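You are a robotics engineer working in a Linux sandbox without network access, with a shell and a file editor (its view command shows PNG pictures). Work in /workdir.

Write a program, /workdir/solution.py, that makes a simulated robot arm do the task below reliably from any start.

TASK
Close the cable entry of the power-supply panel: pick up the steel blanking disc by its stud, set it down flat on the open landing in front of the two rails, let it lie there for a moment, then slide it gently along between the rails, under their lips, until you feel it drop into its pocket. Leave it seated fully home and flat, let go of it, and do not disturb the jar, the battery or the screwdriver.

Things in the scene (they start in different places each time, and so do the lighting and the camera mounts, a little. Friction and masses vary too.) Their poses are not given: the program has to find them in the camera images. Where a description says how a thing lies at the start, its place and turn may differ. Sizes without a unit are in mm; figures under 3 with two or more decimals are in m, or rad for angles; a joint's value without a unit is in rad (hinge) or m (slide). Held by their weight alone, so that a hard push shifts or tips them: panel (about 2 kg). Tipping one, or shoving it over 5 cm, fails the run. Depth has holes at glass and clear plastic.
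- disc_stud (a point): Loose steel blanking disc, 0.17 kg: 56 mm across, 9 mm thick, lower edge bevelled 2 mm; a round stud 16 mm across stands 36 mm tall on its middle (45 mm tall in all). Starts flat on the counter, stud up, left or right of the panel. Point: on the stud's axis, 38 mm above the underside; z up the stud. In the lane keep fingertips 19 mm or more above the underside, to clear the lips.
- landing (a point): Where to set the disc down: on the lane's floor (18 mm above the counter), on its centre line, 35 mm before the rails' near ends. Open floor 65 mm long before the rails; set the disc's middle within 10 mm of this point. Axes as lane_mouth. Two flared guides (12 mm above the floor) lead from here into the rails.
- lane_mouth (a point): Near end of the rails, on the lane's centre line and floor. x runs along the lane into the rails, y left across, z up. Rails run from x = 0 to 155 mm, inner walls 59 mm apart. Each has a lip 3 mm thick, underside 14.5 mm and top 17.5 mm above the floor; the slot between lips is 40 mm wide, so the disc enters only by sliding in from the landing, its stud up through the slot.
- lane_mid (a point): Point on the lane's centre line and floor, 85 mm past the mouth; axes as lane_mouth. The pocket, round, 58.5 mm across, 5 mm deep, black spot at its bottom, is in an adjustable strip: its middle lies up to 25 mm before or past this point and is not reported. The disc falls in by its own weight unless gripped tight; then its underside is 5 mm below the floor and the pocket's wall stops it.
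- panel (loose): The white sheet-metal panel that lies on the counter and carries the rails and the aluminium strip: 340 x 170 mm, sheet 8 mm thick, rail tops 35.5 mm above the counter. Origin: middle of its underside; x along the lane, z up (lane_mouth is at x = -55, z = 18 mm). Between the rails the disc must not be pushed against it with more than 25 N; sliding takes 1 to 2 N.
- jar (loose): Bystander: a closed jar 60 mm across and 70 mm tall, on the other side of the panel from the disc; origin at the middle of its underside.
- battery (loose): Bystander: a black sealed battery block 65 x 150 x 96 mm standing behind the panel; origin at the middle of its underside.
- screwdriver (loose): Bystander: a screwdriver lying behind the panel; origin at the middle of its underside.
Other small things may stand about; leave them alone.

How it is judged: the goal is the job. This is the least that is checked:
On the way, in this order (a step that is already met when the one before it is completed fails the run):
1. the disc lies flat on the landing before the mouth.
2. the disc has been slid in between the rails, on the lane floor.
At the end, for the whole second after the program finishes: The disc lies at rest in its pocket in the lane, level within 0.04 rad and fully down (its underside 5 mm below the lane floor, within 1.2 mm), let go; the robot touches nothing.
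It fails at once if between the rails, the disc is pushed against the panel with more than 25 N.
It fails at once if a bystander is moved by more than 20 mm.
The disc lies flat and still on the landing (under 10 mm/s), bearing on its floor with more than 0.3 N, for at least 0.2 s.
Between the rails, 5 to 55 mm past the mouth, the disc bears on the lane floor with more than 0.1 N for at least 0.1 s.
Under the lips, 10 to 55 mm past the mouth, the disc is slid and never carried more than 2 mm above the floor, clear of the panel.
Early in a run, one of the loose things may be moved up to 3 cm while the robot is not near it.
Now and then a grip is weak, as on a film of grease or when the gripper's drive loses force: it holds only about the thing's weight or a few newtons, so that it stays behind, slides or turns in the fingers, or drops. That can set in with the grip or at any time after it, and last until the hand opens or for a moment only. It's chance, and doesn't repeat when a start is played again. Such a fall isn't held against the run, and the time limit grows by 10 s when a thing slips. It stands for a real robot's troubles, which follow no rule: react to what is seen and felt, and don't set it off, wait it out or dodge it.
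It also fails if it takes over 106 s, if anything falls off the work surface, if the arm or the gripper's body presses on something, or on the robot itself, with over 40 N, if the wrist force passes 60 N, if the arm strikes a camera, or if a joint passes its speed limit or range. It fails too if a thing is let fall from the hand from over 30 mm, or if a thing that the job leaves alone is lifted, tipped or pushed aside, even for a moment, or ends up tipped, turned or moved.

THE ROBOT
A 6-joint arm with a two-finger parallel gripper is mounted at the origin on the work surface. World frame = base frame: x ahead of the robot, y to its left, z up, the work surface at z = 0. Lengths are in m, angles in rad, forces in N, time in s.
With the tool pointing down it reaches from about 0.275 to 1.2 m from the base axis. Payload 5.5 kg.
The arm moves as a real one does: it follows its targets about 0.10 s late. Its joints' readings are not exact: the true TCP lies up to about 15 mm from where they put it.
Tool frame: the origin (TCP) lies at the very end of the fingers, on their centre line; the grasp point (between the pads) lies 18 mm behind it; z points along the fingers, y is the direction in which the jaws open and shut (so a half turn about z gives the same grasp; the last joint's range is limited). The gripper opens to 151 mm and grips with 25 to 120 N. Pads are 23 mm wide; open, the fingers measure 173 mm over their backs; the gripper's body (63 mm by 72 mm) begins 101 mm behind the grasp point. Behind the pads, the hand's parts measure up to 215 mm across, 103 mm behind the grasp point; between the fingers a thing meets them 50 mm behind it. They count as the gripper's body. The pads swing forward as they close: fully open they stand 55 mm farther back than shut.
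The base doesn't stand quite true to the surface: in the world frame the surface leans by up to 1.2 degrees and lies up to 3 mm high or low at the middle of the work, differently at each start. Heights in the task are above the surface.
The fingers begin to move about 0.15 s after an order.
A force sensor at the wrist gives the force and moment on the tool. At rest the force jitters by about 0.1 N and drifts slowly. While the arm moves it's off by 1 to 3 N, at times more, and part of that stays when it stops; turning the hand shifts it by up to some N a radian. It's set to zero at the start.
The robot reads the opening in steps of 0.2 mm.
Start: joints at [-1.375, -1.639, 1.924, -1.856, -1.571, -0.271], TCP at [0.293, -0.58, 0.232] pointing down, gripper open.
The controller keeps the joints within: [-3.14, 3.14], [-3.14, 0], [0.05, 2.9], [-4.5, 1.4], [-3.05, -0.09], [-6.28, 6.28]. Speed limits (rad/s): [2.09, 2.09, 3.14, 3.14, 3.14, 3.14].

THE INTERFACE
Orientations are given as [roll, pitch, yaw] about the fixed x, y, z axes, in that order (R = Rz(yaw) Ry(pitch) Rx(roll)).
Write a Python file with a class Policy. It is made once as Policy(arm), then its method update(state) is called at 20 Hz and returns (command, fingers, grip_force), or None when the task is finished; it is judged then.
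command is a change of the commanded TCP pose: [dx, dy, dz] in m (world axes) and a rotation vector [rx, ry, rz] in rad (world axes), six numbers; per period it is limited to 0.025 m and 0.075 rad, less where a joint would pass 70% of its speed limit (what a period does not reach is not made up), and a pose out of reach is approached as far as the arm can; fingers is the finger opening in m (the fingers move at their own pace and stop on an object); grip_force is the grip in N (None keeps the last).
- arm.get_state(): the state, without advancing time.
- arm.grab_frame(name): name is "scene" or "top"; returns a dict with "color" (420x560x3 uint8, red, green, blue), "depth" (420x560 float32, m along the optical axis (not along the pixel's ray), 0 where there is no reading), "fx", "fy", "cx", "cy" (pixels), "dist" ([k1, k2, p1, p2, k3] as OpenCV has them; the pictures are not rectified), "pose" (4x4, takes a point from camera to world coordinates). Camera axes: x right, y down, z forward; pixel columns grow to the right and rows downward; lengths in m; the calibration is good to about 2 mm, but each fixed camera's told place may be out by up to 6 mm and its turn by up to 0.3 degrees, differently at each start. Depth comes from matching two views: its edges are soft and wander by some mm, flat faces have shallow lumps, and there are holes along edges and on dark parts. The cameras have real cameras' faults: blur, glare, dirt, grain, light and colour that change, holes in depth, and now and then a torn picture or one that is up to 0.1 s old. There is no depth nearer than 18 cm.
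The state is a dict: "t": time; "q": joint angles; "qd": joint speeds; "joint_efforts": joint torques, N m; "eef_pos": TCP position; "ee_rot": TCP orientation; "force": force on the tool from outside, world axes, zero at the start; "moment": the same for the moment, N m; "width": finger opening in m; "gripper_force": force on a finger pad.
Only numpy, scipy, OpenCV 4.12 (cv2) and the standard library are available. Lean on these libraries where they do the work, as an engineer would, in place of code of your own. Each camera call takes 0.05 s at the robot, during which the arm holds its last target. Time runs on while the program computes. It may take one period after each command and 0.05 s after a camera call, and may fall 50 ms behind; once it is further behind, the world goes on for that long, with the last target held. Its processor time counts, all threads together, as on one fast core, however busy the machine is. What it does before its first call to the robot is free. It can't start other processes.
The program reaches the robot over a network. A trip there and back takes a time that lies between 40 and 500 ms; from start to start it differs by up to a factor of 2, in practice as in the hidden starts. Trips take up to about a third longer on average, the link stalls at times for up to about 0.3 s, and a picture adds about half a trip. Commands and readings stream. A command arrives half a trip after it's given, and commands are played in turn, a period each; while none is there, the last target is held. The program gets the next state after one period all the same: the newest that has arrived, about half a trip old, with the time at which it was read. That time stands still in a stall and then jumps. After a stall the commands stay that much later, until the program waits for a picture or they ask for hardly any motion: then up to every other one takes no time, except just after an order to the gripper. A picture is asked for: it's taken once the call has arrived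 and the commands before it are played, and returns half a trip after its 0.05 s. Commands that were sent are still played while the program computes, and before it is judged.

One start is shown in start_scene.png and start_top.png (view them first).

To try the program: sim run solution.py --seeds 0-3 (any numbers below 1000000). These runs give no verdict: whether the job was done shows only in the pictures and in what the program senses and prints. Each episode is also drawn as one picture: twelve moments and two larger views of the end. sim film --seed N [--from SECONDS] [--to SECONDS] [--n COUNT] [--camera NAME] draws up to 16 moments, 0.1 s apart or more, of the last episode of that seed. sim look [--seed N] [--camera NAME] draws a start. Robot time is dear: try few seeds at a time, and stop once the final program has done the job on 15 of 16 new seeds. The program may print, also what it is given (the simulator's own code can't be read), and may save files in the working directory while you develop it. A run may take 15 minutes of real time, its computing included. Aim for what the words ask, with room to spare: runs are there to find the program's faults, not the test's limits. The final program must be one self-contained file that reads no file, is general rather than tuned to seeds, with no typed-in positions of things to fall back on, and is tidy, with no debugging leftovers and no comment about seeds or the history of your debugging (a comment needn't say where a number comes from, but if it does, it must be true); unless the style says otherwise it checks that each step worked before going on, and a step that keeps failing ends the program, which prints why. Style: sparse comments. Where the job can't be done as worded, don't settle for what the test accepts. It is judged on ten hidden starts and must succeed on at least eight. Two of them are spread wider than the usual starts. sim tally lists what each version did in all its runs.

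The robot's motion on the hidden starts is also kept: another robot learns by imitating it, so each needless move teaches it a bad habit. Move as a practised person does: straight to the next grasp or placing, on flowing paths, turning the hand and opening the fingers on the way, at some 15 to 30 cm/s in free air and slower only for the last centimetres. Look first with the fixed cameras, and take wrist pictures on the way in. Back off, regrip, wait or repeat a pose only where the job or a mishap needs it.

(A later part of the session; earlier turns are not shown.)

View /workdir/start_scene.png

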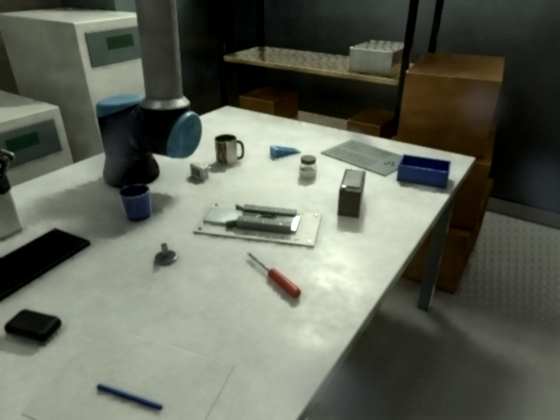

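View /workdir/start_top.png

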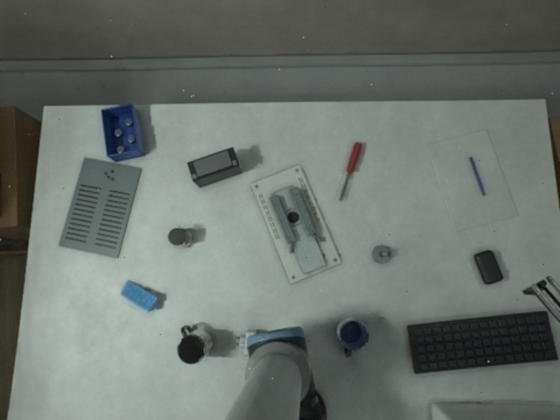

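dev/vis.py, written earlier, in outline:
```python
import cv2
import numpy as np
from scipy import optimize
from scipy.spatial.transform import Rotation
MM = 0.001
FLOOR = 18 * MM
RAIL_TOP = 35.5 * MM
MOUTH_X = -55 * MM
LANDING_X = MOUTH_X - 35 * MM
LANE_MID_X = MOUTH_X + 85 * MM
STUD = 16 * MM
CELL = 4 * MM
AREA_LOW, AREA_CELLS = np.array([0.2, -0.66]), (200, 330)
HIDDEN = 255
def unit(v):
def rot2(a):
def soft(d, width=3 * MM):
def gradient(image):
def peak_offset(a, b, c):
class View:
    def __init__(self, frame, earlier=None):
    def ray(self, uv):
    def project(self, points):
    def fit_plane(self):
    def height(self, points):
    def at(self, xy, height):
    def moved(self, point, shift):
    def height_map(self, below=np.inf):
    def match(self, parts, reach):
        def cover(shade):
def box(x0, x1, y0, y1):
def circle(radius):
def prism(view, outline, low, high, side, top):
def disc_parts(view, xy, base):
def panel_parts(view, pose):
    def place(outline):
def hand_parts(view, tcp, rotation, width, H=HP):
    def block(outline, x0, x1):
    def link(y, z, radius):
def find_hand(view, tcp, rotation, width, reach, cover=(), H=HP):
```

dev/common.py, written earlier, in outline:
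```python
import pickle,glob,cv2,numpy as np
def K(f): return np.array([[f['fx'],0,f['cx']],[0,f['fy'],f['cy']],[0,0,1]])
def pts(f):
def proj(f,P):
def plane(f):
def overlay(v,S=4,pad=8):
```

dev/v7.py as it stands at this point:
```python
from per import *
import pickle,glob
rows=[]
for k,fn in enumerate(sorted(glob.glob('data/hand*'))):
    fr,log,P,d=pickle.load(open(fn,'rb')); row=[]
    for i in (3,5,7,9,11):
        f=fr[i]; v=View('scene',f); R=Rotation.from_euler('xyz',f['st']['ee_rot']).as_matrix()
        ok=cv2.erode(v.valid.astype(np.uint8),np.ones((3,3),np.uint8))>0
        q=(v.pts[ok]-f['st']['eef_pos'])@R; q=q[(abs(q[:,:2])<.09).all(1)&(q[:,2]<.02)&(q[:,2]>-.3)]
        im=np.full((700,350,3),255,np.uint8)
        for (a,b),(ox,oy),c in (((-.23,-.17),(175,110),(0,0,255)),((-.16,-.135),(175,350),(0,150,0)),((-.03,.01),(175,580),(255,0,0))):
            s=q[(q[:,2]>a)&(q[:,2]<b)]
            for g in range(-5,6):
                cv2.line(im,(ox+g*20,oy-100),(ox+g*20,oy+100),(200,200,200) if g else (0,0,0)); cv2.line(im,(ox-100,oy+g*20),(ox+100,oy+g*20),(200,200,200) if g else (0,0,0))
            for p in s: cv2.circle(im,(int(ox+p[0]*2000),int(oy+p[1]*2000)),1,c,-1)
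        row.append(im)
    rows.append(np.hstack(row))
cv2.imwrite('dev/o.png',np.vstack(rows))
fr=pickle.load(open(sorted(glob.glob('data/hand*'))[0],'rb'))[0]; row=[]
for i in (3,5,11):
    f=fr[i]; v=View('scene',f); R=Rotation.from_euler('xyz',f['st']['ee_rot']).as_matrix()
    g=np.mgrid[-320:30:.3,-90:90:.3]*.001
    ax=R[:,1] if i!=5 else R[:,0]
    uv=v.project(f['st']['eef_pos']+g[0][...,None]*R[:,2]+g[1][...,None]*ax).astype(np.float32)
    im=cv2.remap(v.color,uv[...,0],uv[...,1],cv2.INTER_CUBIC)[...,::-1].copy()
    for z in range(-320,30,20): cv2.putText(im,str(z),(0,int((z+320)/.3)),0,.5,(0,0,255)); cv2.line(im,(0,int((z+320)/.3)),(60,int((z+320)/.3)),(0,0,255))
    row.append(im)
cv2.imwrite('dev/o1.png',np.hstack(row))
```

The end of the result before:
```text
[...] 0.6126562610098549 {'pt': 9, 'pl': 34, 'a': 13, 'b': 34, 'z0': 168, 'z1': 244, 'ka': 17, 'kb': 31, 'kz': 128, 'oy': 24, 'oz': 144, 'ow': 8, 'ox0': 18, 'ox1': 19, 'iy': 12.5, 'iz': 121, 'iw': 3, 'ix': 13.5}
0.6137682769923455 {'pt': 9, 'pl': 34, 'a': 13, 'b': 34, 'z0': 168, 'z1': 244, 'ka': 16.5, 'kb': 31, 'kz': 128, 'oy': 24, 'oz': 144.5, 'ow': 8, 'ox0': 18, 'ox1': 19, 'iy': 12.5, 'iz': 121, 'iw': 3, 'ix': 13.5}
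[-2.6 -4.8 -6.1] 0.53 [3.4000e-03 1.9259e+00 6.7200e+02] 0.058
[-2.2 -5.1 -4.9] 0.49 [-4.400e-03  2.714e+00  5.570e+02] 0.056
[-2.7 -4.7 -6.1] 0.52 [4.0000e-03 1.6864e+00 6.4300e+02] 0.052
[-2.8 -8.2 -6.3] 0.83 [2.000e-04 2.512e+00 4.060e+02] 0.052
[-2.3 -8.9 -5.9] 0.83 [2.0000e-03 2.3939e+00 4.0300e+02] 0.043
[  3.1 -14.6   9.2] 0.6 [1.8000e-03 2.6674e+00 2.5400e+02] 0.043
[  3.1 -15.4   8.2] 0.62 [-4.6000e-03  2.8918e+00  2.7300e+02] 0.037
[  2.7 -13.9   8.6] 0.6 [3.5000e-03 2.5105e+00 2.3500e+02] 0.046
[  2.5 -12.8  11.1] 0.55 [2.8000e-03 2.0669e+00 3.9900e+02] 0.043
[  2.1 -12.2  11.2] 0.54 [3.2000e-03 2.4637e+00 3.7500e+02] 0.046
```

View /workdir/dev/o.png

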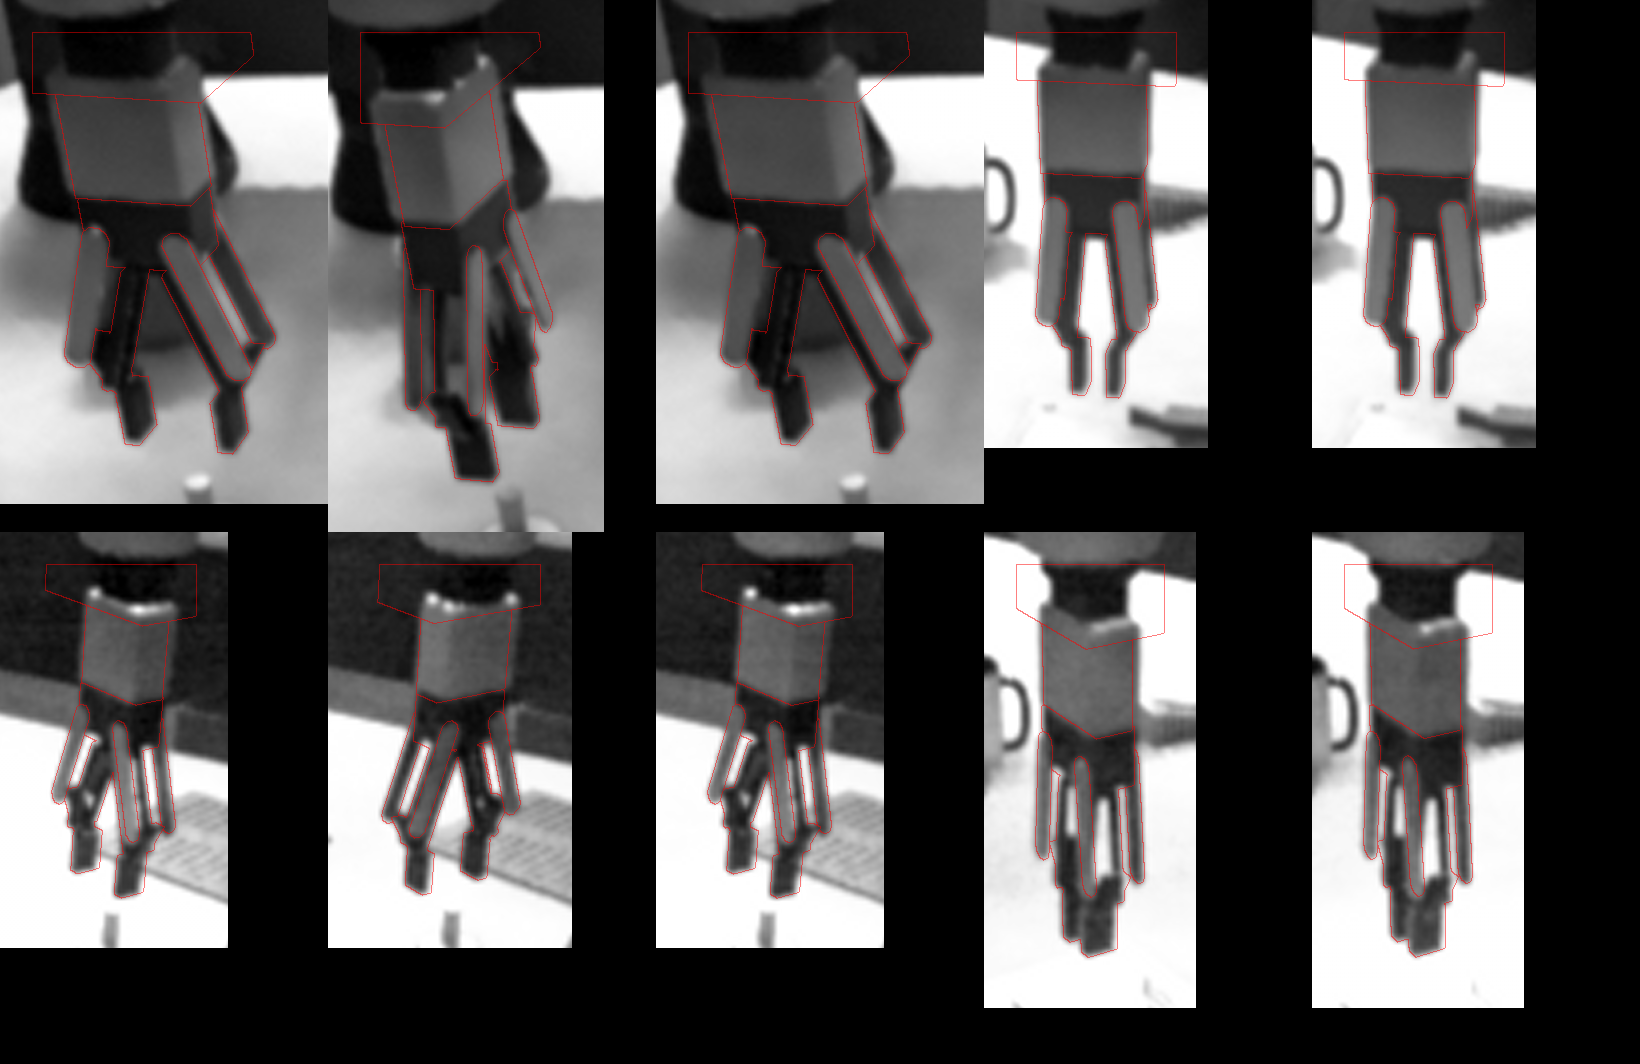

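```bash
cd /workdir; python3 - <<'E'
s=open('dev/vis.py').read()
s=s[:s.index('RAILW=49')].replace('RAILW','49')+'''
def hand_parts(view, tcp, rotation, width):
    """The gripper as blocks and links in the tool frame: shade 1 is black, shade 2 grey."""
    swing = np.array([width / 2, np.sqrt((80 * MM) ** 2 - (width / 2) ** 2)])

    def block(outline, x0, x1):
        return np.vstack([np.c_[np.full(len(outline), x * MM), outline] for x in (x0, x1)])

    def link(y, z, radius):
        pivot = circle(radius)[::2] + [y * MM, z * MM]
        return np.vstack([pivot, pivot + swing])

    eye = rotation.inv().apply(view.eye - tcp)
    near = np.sign(eye[0]) or 1
    holder = np.array([[9, -121], [16, -121], [29, -144], [19, -144], [9, -114]]) * MM
    far_links, black, near_links = [], [(1, block(box(-31, 31, -168, -128), -17, 17))], []
    for side in ([1, 1], [-1, 1]):
        far_links.append((2, block(link(24, -144, 8) * side, -17 * near, -19 * near)))
        black += [(1, block((box(0, 9, -114, -80) + swing) * side, -11.5, 11.5)),
                  (1, block((holder + swing) * side, -10, 10)),
                  (1, block(link(12.5, -121, 3) * side, -13.5, 13.5))]
        near_links.append((2, block(link(24, -144, 8) * side, 17 * near, 19 * near)))
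    housing = [(2, block(box(-34, 34, -244, -168), -15, 15)), (HIDDEN, block(box(-60, 60, -300, -239), -35, 35))]
    return [(shade, tcp + rotation.apply(corners)) for shade, corners in far_links + black + near_links + housing]


def hide(parts):
    return [(HIDDEN, corners) for _, corners in parts]


HOUSING = np.array([19, 35]) * MM
def find_hand(view, tcp, rotation, width, behind=()):
    """Fingertips as the camera sees them: bearing from the hand's outline, range from depth on its housing."""
    solid = cv2.erode(view.valid.astype(np.uint8), np.ones((3, 3))) > 0
    points = view.points[solid & (view.heights > 0.12)]
    points = points[np.linalg.norm(points[:, :2] - tcp[:2], axis=1) < 0.12]
    for reach in (15, 2):
        shift, score = view.match(hide(behind) + hand_parts(view, tcp, rotation, width), reach)
        ray = unit(view.ray(view.project(tcp) + shift))
        tcp = view.eye + ray * np.linalg.norm(tcp - view.eye)
        local = rotation.inv().apply(points - tcp)
        housing = local[(abs(local[:, 2] + 0.205) < 0.025) & (np.hypot(*local[:, :2].T) < 0.07), :2]
        if len(housing) < 40:
            return tcp, 0.0
        away = rotation.inv().apply(ray)[:2]

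        def misfit(centre):
            d = abs(housing - centre) - HOUSING + 5 * MM
            outside = np.linalg.norm(np.maximum(d, 0), axis=1) + np.minimum(d.max(1), 0) - 5 * MM
            return np.r_[outside, 2 * centre @ [away[1], -away[0]]] / MM

        start = unit(away) * (np.median(housing @ unit(away)) + 0.025)
        centre = optimize.least_squares(misfit, start, loss="soft_l1", x_scale=MM).x
        tcp = tcp + ray * (centre @ away) / (away @ away)
    return tcp, score


def panel_relief(local):
    x, y = local[..., 0], abs(local[..., 1])
    sheet = soft(0.17 - abs(x)) * soft(0.085 - y)
    strip = soft(x + 0.145, 0.012) * soft(0.11 - x, 0.012) * soft(0.04 - y)
    rails = soft(x - MOUTH_X) * soft(0.1 - x) * soft(y - 0.019) * soft(0.05 - y)
    return (8 * MM * sheet + 10 * MM * strip) * (1 - rails) + RAIL_TOP * rails


def weighted_misfit(heights, seen, shape, weight):
    """At each cell, the mean square of (heights - shape), and of the heights alone."""
    def total(image, kernel):
        return cv2.filter2D(image, -1, kernel.astype(np.float32), borderType=cv2.BORDER_CONSTANT)

    count = total(seen, weight)
    count[count < 0.3 * weight.sum()] = np.nan
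    bare = total(seen * heights ** 2, weight)
    misfit = bare - 2 * total(seen * heights, weight * shape) + total(seen, weight * shape ** 2)
    return np.nan_to_num(misfit / count, nan=1.0), np.nan_to_num(bare / count)


def rough_panel(view):
    """Poses [x, y, yaw], either way round, where the panel's relief best fits the depth."""
    heights, seen = view.height_map()
    share = cv2.GaussianBlur(seen, (0, 0), 1)
    heights = (cv2.GaussianBlur(np.minimum(heights, 0.07), (0, 0), 1) / np.maximum(share, 1e-3))[::2, ::2]
    seen = (share[::2, ::2] > 0.2).astype(np.float32)
    grid = np.dstack(np.mgrid[-23:24, -23:24]) * 2 * CELL
    fits = []
    for yaw in np.radians(np.arange(-180, 180, 6)):
        local = grid @ rot2(yaw)
        misfit = weighted_misfit(heights, seen, panel_relief(local), (abs(local) < [0.17, 0.085]).all(2))[0]
        cell = np.unravel_index(misfit.argmin(), misfit.shape)
        fits.append((misfit[cell], *(AREA_LOW + np.multiply(cell, 2 * CELL)), yaw))
    misfit, *pose = min(fits)
    return np.array(pose) if misfit < (6 * MM) ** 2 else None


def fit_panel(view, pose, reach, turn, in_front=()):
    """Refine the panel's pose on its edges, within reach pixels and turn radians."""
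    def attempt(pose, yaw, reach):
        shift, score = view.match(panel_parts(view, np.r_[pose[:2], yaw]) + hide(in_front), reach)
        return score, np.r_[view.moved(view.at(pose[:2], FLOOR), shift)[:2], yaw]

    step = 0.025
    tries = [attempt(pose, pose[2] + k * step, reach) for k in range(-round(turn / step), round(turn / step) + 1)]
    pose = max(tries, key=lambda t: t[0])[1]
    if turn:
        scores = [attempt(pose, pose[2] + k * step / 2, 2)[0] for k in (-1, 0, 1)]
        pose[2] += peak_offset(*scores) * step / 2
    score, pose = attempt(pose, pose[2], 2)
    return pose, score


def find_pocket(view, pose):
    """The black spot's place along the lane, in the panel's frame."""
    def spot(x):
        return view.at(pose[:2] + rot2(pose[2]) @ [x, 0], FLOOR - 5 * MM)

    places = LANE_MID_X + np.arange(-30, 31, 2) * MM
    u, v = np.round(view.project(np.array([spot(x) for x in places]))).astype(int).T
    x = places[cv2.GaussianBlur(view.grey, (0, 0), 3)[v, u].argmin()]
    shift, score = view.match([(1, view.at(spot(x)[:2] + circle(18), FLOOR - 5 * MM))], 3)
    found = (view.moved(spot(x), shift)[:2] - pose[:2]) @ rot2(pose[2])
    view.poc=(found,score)
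    return found[0] if score > 0.3 and abs(found[1]) < 5 * MM else None


def rough_disc(view, panel, near=None):
    """Where depth shows a stud on a flat disc, standing on the counter or on the panel."""
    heights, seen = view.height_map(np.inf if near is None else 0.06)
    cells = AREA_LOW + np.dstack(np.indices(AREA_CELLS)) * CELL
    heights = np.minimum(heights - panel_relief((cells - panel[:2]) @ rot2(panel[2])), 0.07).astype(np.float32)
    r = np.hypot(*np.mgrid[-13:14, -13:14]) * CELL
    shape = 9 * MM * soft(0.028 - r) + 31 * MM * soft(0.008 - r)
    misfit, bare = weighted_misfit(heights, seen, shape, 1.0 * (r < 0.05) + (r < 0.028) + 5 * (r < 0.012))
    ratio = misfit / (bare + 1e-6)
    if near is not None:
        ratio[np.linalg.norm(cells - near, axis=2) > 0.05] = 1
    cell = np.unravel_index(ratio.argmin(), ratio.shape)
    return cells[cell], ratio[cell]


def fit_disc(view, xy, base, reach, in_front=()):
    for reach in (reach, 2):
        shift, score = view.match(disc_parts(view, xy, base) + hide(in_front), reach)
        xy = view.moved(view.at(xy, base + 15 * MM), shift)[:2]
    return xy, score
'''
open('dev/vis.py','w').write(s)
E
cat > dev/p1.py <<'E'
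from vis import *
from common import overlay,sheet,pickle,glob
import time
cv2.setNumThreads(1)
np.set_printoptions(precision=1,suppress=True,linewidth=200)
ims=[];im2=[]
for fn in sorted(glob.glob('data/cap*')):
    st,fr=pickle.load(open(fn,'rb')); print(fn)
    for i in (0,2,4):
        t0=time.time(); v=View(fr[i]); t1=time.time(); P=rough_panel(v); t2=time.time(); P,s=fit_panel(v,P,6,.1); t3=time.time(); a=overlay(v); x=find_pocket(v,P)
        d,r=rough_disc(v,P); d2,sd=fit_disc(v,d,0,3); c=overlay(v); t4=time.time()
        w=View(fr[i+1]); Q,s2=fit_panel(w,P,14,.025); b=overlay(w); e,r2=rough_disc(w,Q,d2+Q[:2]-P[:2]); e2,se=fit_disc(w,e,0,4); dd=overlay(w); t5=time.time()
        print(P*1000,'%.2f'%s,v.poc[0]*1000,'%.2f'%v.poc[1],'| scene',(Q-P)*1000,'%.2f'%s2,'| disc',d2*1000,(d-d2)*1000,'%.2f %.2f'%(r,sd),'| scene',(e2-d2)*1000,(e-e2)*1000,'%.2f %.2f'%(r2,se),np.diff([t0,t1,t2,t3,t4,t5])*1000)
        if i==0: ims+=[a,b]; im2+=[cv2.resize(z,None,fx=2,fy=2) for z in(c,dd)]
sheet(ims,4); sheet(im2,4,'dev/o1.png')
E
python3 dev/p1.py
```

View /workdir/dev/o.png

View /workdir/dev/o1.png

```text
data/cap0_879.pkl
[644.4  56.  357.7] 0.20 [20.9  1.1] 0.68 | scene [-3.4 -9.6 -0.8] 0.57 | disc [ 457.5 -326.7] [ 2.5 -1.3] 0.09 0.77 | scene [ 3.  -8.4] [-4.6  3.1] 0.19 0.84 [  81.7 1268.9  669.9  106.   524.7]
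[644.4  56.  357.9] 0.20 [21.   1.1] 0.68 | scene [ 0.3 -7.2  1.9] 0.57 | disc [ 457.6 -326.6] [ 2.4 -1.4] 0.10 0.78 | scene [ 3.4 -8.8] [-5.   3.4] 0.14 0.84 [ 104.7 1381.9  808.3  132.8  544.1]
[644.4  56.  357.5] 0.20 [20.9  1.1] 0.68 | scene [-3.3 -9.6 -0.1] 0.57 | disc [ 457.5 -326.7] [ 2.5 -1.3] 0.09 0.78 | scene [ 3.1 -8.5] [-4.6  3.1] 0.26 0.84 [  64.9 1544.8  814.1  132.1  568.7]
data/cap1_884.pkl
[570.8 -63.9  67.2] 0.18 [8.9 3.9] 0.70 | scene [-2.2  5.7  1.4] 0.57 | disc [490.7 359.2] [ 1.3 -3.2] 0.08 0.41 | scene [-0.9 -1.7] [-9.8 14.5] 0.20 0.93 [  64.7 1532.7  613.   103.1  520.1]
[570.8 -63.9  67.2] 0.18 [8.9 3.9] 0.70 | scene [-2.2  5.7  0.8] 0.58 | disc [490.6 359.3] [1.4 0.7] 0.06 0.41 | scene [-0.3 -2.7] [-14.3  23.4] 0.19 0.93 [  43.6 1172.3  616.8  127.   528.6]
[570.8 -63.9  67.2] 0.18 [8.9 3.9] 0.70 | scene [-2.2  5.7  1.5] 0.58 | disc [490.6 359.3] [1.4 0.7] 0.07 0.40 | scene [-0.6 -2.3] [-10.1  23. ] 0.31 0.93 [  44.3 1203.9  516.2   91.7  421.3]
data/cap2_883.pkl
[ 574.    62.2 -329.4] 0.24 [35.2  1.8] 0.65 | scene [-7.   4.5  7.4] 0.49 | disc [ 518.4 -247.8] [ 1.6 -0.2] 0.09 0.69 | scene [-6.  4.] [-4.5  3.9] 0.18 0.84 [  40.4 1127.9  653.6   93.   533.9]
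[ 574.3   62.5 -326.7] 0.24 [35.2  1.3] 0.65 | scene [-8.5  4.3  3.3] 0.50 | disc [ 518.5 -247.9] [ 1.5 -0.1] 0.09 0.68 | scene [-6.2  4.1] [-12.4   7.8] 0.23 0.84 [  52.9 1534.9  816.1  131.9  570.7]
[ 573.2   61.8 -330.4] 0.32 [36.1  2.8] 0.65 | scene [-7.4  5.5  3.6] 0.52 | disc [ 518.5 -247.6] [ 1.5 -0.4] 0.07 0.67 | scene [-6.3  3.9] [-12.3   7.7] 0.19 0.84 [  53.9 1552.1  827.7  135.1  597.4]
data/cap3_882.pkl
[ 651.6  -56.7 -387.2] 0.27 [46.6  1.3] 0.74 | scene [-1.4 -5.7  1.2] 0.55 | disc [596.4 348.1] [-0.4  3.9] 0.10 0.35 | scene [-4.7 -9.4] [-15.7  13.3] 0.21 0.77 [  52.9 1546.7  840.3  134.6  599.3]
[ 651.9  -57.6 -391.8] 0.25 [45.9  2.1] 0.71 | scene [-1.6 -4.6  4.7] 0.53 | disc [596.2 347.9] [-0.2  8.1] 0.07 0.35 | scene [-4.8 -8.8] [-11.4  20.9] 0.28 0.75 [  52.2 1474.7  696.   111.3  539.9]
[ 651.6  -56.7 -386.5] 0.27 [46.5  1.2] 0.74 | scene [-1.1 -5.6 -2.5] 0.51 | disc [596.3 348. ] [-0.3  4. ] 0.06 0.35 | scene [-4.4 -9.6] [-11.9  17.7] 0.21 0.79 [  45.8 1320.7  778.4  121.4  579.3]
data/cap4_2669.pkl
[ 552.    14.7 -177.6] 0.21 [7.9 1.4] 0.65 | scene [ 0.2 -5.   6. ] 0.46 | disc [427.6 388. ] [-3.6  0. ] 0.07 0.63 | scene [ -0.7 -11.4] [-10.9  27.4] 0.31 0.82 [ 101.1 1592.7  747.5  140.3  597.7]
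[ 551.9   14.  -176.9] 0.21 [7.8 2.2] 0.66 | scene [ 0.5 -4.9  8. ] 0.46 | disc [427.6 388. ] [-3.6  0. ] 0.08 0.63 | scene [ -0.5 -12. ] [-7.1 16.1] 0.19 0.81 [  54.4 1569.8  769.7  133.2  581.5]
[ 552.    13.6 -176.9] 0.21 [7.6 2.5] 0.69 | scene [ 0.5 -4.4  8. ] 0.47 | disc [427.6 387.9] [-3.6  4.1] 0.06 0.63 | scene [ -0.1 -12.3] [-7.5 16.4] 0.24 0.82 [  53.2 1551.7  764.6  131.8  580.2]
data/cap5_2644.pkl
[ 660.2   24.9 -337.5] 0.15 [36.4 -1.4] 0.75 | scene [  0.6 -11.9   8.6] 0.58 | disc [492.4 429. ] [-4.4  3. ] 0.09 0.75 | scene [  0.2 -15.9] [-8.6 14.9] 0.20 0.93 [  56.  1542.9  784.5  130.5  624.9]
[ 660.3   25.1 -341.5] 0.15 [36.4 -1.4] 0.75 | scene [  0.5 -12.   10.8] 0.57 | disc [492.4 429. ] [-4.4  7. ] 0.10 0.75 | scene [  0.3 -16. ] [-12.7  23. ] 0.24 0.93 [  51.6 1549.   799.2  133.1  609.6]
[ 660.1   25.2 -339. ] 0.16 [36.6 -1.5] 0.76 | scene [  0.5 -12.2  12.5] 0.57 | disc [492.4 429.1] [-4.4  6.9] 0.07 0.76 | scene [ -0.2 -15.2] [-8.2 10.1] 0.19 0.94 [  54.  1547.8  800.3  135.9  611.8]
```

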